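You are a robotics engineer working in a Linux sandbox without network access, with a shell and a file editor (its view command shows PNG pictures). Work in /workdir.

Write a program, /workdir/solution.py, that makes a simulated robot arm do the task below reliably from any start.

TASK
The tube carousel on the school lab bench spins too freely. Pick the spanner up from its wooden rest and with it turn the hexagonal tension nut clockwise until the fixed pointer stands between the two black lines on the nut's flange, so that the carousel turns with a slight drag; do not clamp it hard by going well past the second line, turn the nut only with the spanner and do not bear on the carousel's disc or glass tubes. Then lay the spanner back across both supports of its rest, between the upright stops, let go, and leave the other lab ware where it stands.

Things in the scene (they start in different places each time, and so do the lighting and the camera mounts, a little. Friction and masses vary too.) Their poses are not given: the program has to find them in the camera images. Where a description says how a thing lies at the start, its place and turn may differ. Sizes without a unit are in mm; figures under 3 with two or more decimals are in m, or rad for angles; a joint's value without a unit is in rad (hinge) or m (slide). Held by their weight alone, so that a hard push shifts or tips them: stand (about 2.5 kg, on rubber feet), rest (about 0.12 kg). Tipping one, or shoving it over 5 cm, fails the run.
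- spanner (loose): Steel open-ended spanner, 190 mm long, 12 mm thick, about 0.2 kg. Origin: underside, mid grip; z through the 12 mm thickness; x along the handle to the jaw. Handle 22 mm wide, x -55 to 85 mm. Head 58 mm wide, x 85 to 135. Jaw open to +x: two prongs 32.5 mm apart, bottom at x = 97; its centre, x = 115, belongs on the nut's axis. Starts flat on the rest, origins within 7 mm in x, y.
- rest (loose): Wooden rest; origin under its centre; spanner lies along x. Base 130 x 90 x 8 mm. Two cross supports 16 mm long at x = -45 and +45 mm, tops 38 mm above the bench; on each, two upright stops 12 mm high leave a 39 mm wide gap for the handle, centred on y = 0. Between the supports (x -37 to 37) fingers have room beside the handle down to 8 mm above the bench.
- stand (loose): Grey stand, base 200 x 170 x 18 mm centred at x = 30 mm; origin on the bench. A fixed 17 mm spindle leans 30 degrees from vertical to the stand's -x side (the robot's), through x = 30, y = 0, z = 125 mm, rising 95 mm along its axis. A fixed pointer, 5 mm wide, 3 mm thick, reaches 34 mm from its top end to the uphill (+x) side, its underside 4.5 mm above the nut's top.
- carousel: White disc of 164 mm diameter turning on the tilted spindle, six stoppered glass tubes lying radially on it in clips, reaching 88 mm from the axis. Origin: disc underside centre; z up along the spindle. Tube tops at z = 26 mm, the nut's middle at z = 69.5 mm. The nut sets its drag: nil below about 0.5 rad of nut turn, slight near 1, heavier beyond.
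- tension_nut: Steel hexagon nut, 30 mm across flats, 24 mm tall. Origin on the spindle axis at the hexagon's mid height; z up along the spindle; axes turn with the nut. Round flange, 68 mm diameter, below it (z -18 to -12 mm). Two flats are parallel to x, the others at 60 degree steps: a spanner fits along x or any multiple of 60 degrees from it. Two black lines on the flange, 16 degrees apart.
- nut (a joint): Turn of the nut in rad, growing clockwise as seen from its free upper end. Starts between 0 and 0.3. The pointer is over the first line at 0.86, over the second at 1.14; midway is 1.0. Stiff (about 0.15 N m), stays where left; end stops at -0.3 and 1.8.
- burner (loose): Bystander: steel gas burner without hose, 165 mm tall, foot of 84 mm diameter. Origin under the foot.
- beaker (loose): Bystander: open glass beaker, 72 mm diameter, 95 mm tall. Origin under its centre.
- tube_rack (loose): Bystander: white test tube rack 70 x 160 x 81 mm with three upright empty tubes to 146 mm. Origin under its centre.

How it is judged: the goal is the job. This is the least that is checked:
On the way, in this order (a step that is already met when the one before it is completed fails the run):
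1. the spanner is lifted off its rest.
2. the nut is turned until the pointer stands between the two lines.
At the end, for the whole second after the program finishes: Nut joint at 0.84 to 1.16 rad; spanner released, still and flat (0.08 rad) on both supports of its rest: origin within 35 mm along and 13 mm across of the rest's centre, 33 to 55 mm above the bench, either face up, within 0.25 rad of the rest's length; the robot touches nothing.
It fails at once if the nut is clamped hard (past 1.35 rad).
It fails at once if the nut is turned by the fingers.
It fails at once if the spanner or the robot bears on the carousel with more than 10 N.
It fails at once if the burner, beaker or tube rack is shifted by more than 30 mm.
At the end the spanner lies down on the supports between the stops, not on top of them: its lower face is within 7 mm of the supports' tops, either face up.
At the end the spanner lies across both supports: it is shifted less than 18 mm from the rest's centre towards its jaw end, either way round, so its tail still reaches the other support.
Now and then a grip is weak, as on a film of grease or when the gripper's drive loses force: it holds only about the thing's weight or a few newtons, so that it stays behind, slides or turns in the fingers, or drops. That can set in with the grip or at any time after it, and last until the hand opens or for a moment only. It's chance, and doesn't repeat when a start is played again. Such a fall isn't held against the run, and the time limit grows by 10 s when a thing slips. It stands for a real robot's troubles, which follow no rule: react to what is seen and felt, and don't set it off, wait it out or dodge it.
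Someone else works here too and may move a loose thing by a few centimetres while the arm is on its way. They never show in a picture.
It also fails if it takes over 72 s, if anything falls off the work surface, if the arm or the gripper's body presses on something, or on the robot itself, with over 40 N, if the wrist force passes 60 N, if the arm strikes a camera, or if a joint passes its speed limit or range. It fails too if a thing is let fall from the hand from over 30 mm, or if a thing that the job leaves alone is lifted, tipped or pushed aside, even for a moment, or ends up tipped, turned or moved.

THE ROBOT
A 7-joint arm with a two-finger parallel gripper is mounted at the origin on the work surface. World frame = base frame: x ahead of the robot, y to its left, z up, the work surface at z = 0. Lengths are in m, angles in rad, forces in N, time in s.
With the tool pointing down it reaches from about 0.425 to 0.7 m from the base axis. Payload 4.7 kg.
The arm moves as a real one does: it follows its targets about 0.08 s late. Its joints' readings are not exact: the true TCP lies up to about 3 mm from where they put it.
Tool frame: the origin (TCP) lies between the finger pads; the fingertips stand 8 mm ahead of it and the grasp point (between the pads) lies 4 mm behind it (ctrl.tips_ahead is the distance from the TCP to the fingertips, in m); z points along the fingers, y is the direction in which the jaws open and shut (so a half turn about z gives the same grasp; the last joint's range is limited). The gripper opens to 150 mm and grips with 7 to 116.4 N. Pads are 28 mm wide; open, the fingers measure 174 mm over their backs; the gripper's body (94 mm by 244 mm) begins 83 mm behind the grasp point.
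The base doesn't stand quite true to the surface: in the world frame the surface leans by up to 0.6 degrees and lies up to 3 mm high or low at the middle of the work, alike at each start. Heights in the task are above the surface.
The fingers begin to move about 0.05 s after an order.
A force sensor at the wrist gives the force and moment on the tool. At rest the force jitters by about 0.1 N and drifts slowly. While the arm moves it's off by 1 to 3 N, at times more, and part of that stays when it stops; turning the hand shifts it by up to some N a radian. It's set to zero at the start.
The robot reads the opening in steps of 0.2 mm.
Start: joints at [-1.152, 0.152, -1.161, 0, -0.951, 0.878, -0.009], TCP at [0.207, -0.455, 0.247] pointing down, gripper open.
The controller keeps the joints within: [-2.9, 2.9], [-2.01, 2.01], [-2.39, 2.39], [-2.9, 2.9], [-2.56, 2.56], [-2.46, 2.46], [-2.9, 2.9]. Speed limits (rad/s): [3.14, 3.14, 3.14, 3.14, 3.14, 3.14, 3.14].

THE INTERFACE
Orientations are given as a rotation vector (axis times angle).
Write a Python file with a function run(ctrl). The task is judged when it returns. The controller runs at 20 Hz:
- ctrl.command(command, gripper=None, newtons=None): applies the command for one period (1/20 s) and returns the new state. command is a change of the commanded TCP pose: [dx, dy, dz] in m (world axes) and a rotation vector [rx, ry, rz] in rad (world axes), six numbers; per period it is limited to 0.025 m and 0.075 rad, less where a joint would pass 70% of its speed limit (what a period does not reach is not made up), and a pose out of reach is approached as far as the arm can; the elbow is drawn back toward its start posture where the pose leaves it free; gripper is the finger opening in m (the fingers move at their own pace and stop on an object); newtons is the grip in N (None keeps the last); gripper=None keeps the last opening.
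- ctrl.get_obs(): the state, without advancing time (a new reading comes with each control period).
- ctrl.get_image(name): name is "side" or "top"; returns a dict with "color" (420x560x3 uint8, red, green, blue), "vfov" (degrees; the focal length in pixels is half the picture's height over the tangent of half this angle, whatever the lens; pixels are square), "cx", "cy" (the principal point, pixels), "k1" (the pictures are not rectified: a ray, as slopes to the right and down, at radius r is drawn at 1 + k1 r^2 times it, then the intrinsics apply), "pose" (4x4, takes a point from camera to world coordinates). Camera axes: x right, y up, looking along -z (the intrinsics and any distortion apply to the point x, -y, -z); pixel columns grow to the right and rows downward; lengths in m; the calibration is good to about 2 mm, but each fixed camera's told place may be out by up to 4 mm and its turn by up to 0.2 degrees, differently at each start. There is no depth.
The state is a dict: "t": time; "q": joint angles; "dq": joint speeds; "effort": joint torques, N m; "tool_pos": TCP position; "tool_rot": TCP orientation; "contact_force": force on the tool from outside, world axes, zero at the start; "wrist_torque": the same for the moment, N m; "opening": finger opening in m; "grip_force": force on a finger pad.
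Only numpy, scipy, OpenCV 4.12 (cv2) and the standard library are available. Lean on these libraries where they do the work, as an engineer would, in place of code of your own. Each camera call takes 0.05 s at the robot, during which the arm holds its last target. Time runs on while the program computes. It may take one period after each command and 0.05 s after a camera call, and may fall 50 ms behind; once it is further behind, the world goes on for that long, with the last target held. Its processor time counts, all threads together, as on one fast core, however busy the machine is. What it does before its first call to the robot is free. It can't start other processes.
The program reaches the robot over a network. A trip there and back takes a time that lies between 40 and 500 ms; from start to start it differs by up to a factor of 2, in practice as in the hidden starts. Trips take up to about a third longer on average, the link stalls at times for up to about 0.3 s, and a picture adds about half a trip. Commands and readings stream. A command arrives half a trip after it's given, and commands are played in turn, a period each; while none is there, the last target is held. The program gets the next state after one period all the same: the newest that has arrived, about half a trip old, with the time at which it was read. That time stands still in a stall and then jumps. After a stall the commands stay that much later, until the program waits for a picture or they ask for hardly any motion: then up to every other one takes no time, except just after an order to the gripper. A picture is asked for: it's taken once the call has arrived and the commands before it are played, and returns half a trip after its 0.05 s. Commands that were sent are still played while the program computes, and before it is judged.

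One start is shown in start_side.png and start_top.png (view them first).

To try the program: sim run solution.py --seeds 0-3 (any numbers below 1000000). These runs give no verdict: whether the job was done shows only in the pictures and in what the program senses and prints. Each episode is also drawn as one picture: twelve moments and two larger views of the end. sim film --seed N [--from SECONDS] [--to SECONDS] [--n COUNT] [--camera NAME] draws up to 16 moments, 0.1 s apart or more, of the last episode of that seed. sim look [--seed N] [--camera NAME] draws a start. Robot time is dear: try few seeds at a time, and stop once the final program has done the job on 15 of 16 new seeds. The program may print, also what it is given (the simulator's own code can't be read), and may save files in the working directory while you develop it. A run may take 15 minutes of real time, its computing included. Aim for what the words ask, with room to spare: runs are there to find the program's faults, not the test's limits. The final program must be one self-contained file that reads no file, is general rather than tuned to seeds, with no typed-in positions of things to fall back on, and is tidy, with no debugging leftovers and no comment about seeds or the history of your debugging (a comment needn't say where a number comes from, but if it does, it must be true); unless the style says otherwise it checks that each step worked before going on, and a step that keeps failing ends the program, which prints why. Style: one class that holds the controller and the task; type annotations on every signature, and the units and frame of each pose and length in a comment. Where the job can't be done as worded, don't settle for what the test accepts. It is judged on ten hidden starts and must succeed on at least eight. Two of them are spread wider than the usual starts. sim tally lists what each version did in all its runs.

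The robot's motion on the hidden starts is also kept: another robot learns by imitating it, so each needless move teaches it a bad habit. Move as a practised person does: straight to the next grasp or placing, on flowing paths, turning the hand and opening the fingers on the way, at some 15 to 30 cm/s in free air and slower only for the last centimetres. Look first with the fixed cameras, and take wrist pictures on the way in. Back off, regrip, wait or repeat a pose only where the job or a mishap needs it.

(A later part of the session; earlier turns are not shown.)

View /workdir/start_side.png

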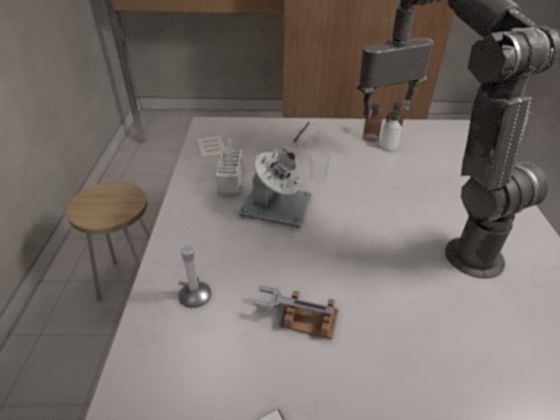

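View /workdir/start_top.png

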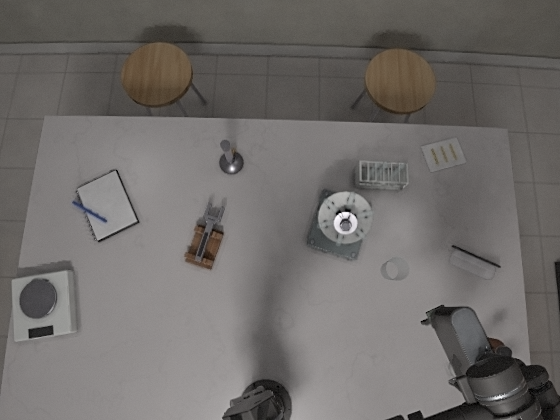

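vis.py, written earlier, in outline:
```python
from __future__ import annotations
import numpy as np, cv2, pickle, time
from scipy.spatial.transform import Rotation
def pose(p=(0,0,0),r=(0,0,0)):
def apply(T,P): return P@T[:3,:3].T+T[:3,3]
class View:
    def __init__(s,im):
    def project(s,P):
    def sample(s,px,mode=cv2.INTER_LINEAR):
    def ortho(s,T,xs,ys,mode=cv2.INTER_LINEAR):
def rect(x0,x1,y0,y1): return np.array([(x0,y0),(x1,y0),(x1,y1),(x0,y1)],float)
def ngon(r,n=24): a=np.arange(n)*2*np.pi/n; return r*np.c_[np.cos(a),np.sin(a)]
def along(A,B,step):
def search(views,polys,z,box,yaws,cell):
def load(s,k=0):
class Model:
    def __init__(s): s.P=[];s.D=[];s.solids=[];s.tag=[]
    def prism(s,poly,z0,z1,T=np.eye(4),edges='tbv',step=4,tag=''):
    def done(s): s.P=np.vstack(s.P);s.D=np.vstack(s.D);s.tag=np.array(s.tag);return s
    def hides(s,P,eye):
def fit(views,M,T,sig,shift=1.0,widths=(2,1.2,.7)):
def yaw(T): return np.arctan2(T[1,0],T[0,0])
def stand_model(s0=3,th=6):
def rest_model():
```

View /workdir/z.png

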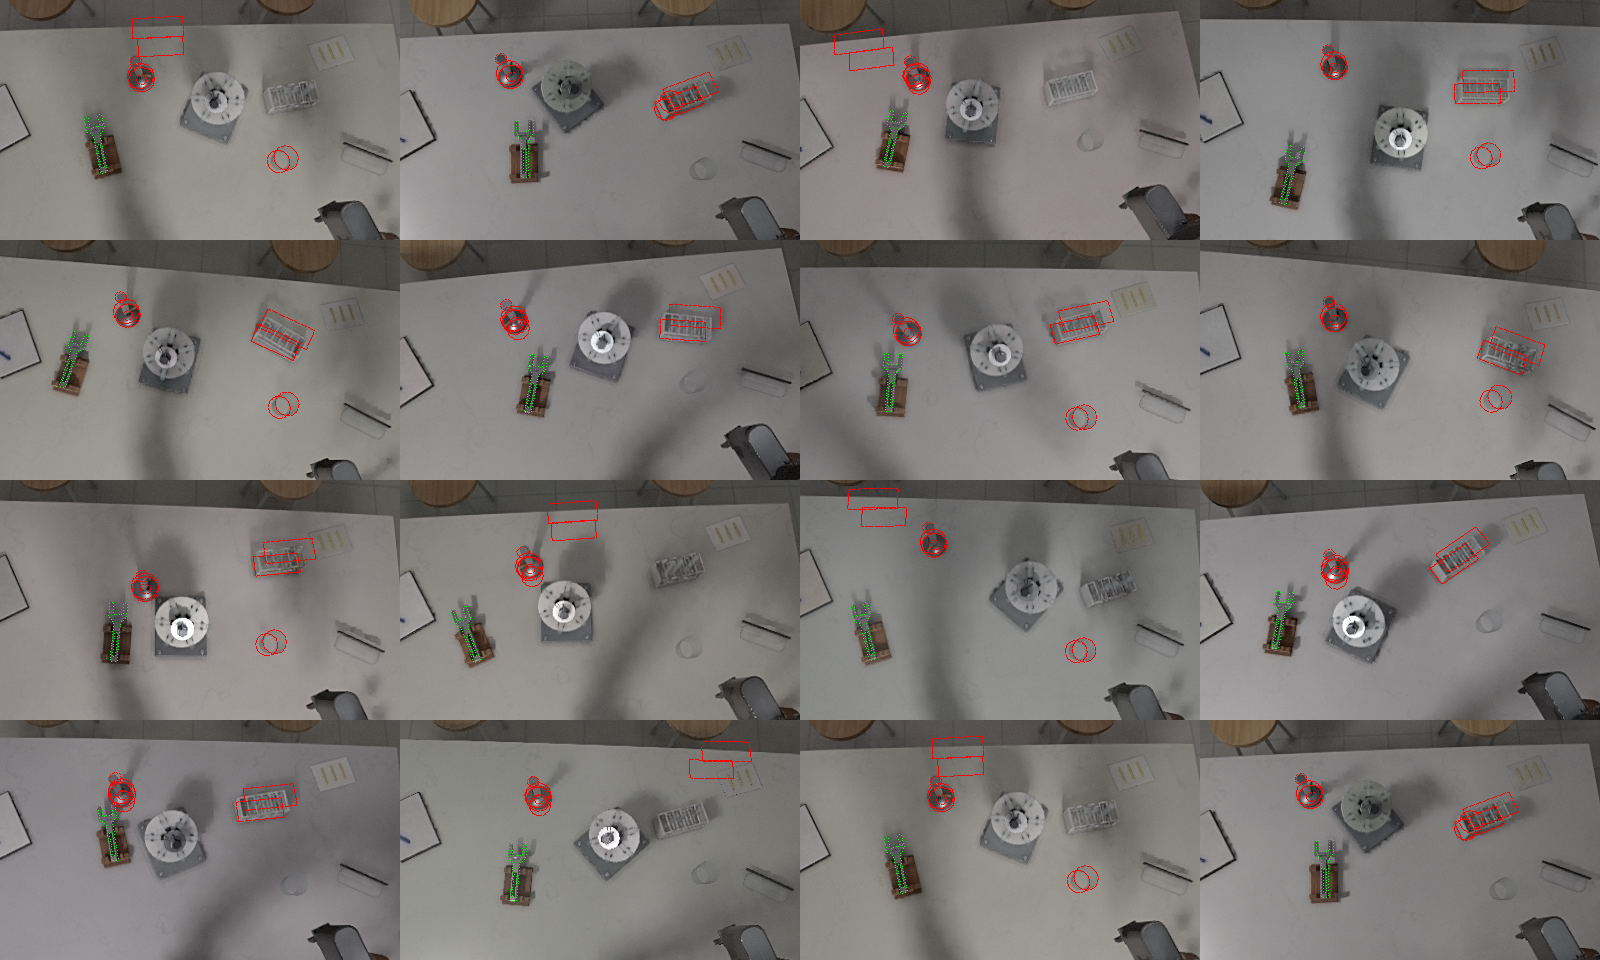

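```bash
cd /workdir; cat > t5.py <<'E'
from vis import *
R=pickle.load(open('R.pkl','rb'))
cv2.imwrite('z.png',np.hstack([np.vstack([overlay(v,[],apply(R[s][2],np.array([.03,0,0])),R=50,Z=5) for v in load(s,k)]) for s in(11,13) for k in (0,1)]))
E
python3 t5.py
```

View /workdir/z.png

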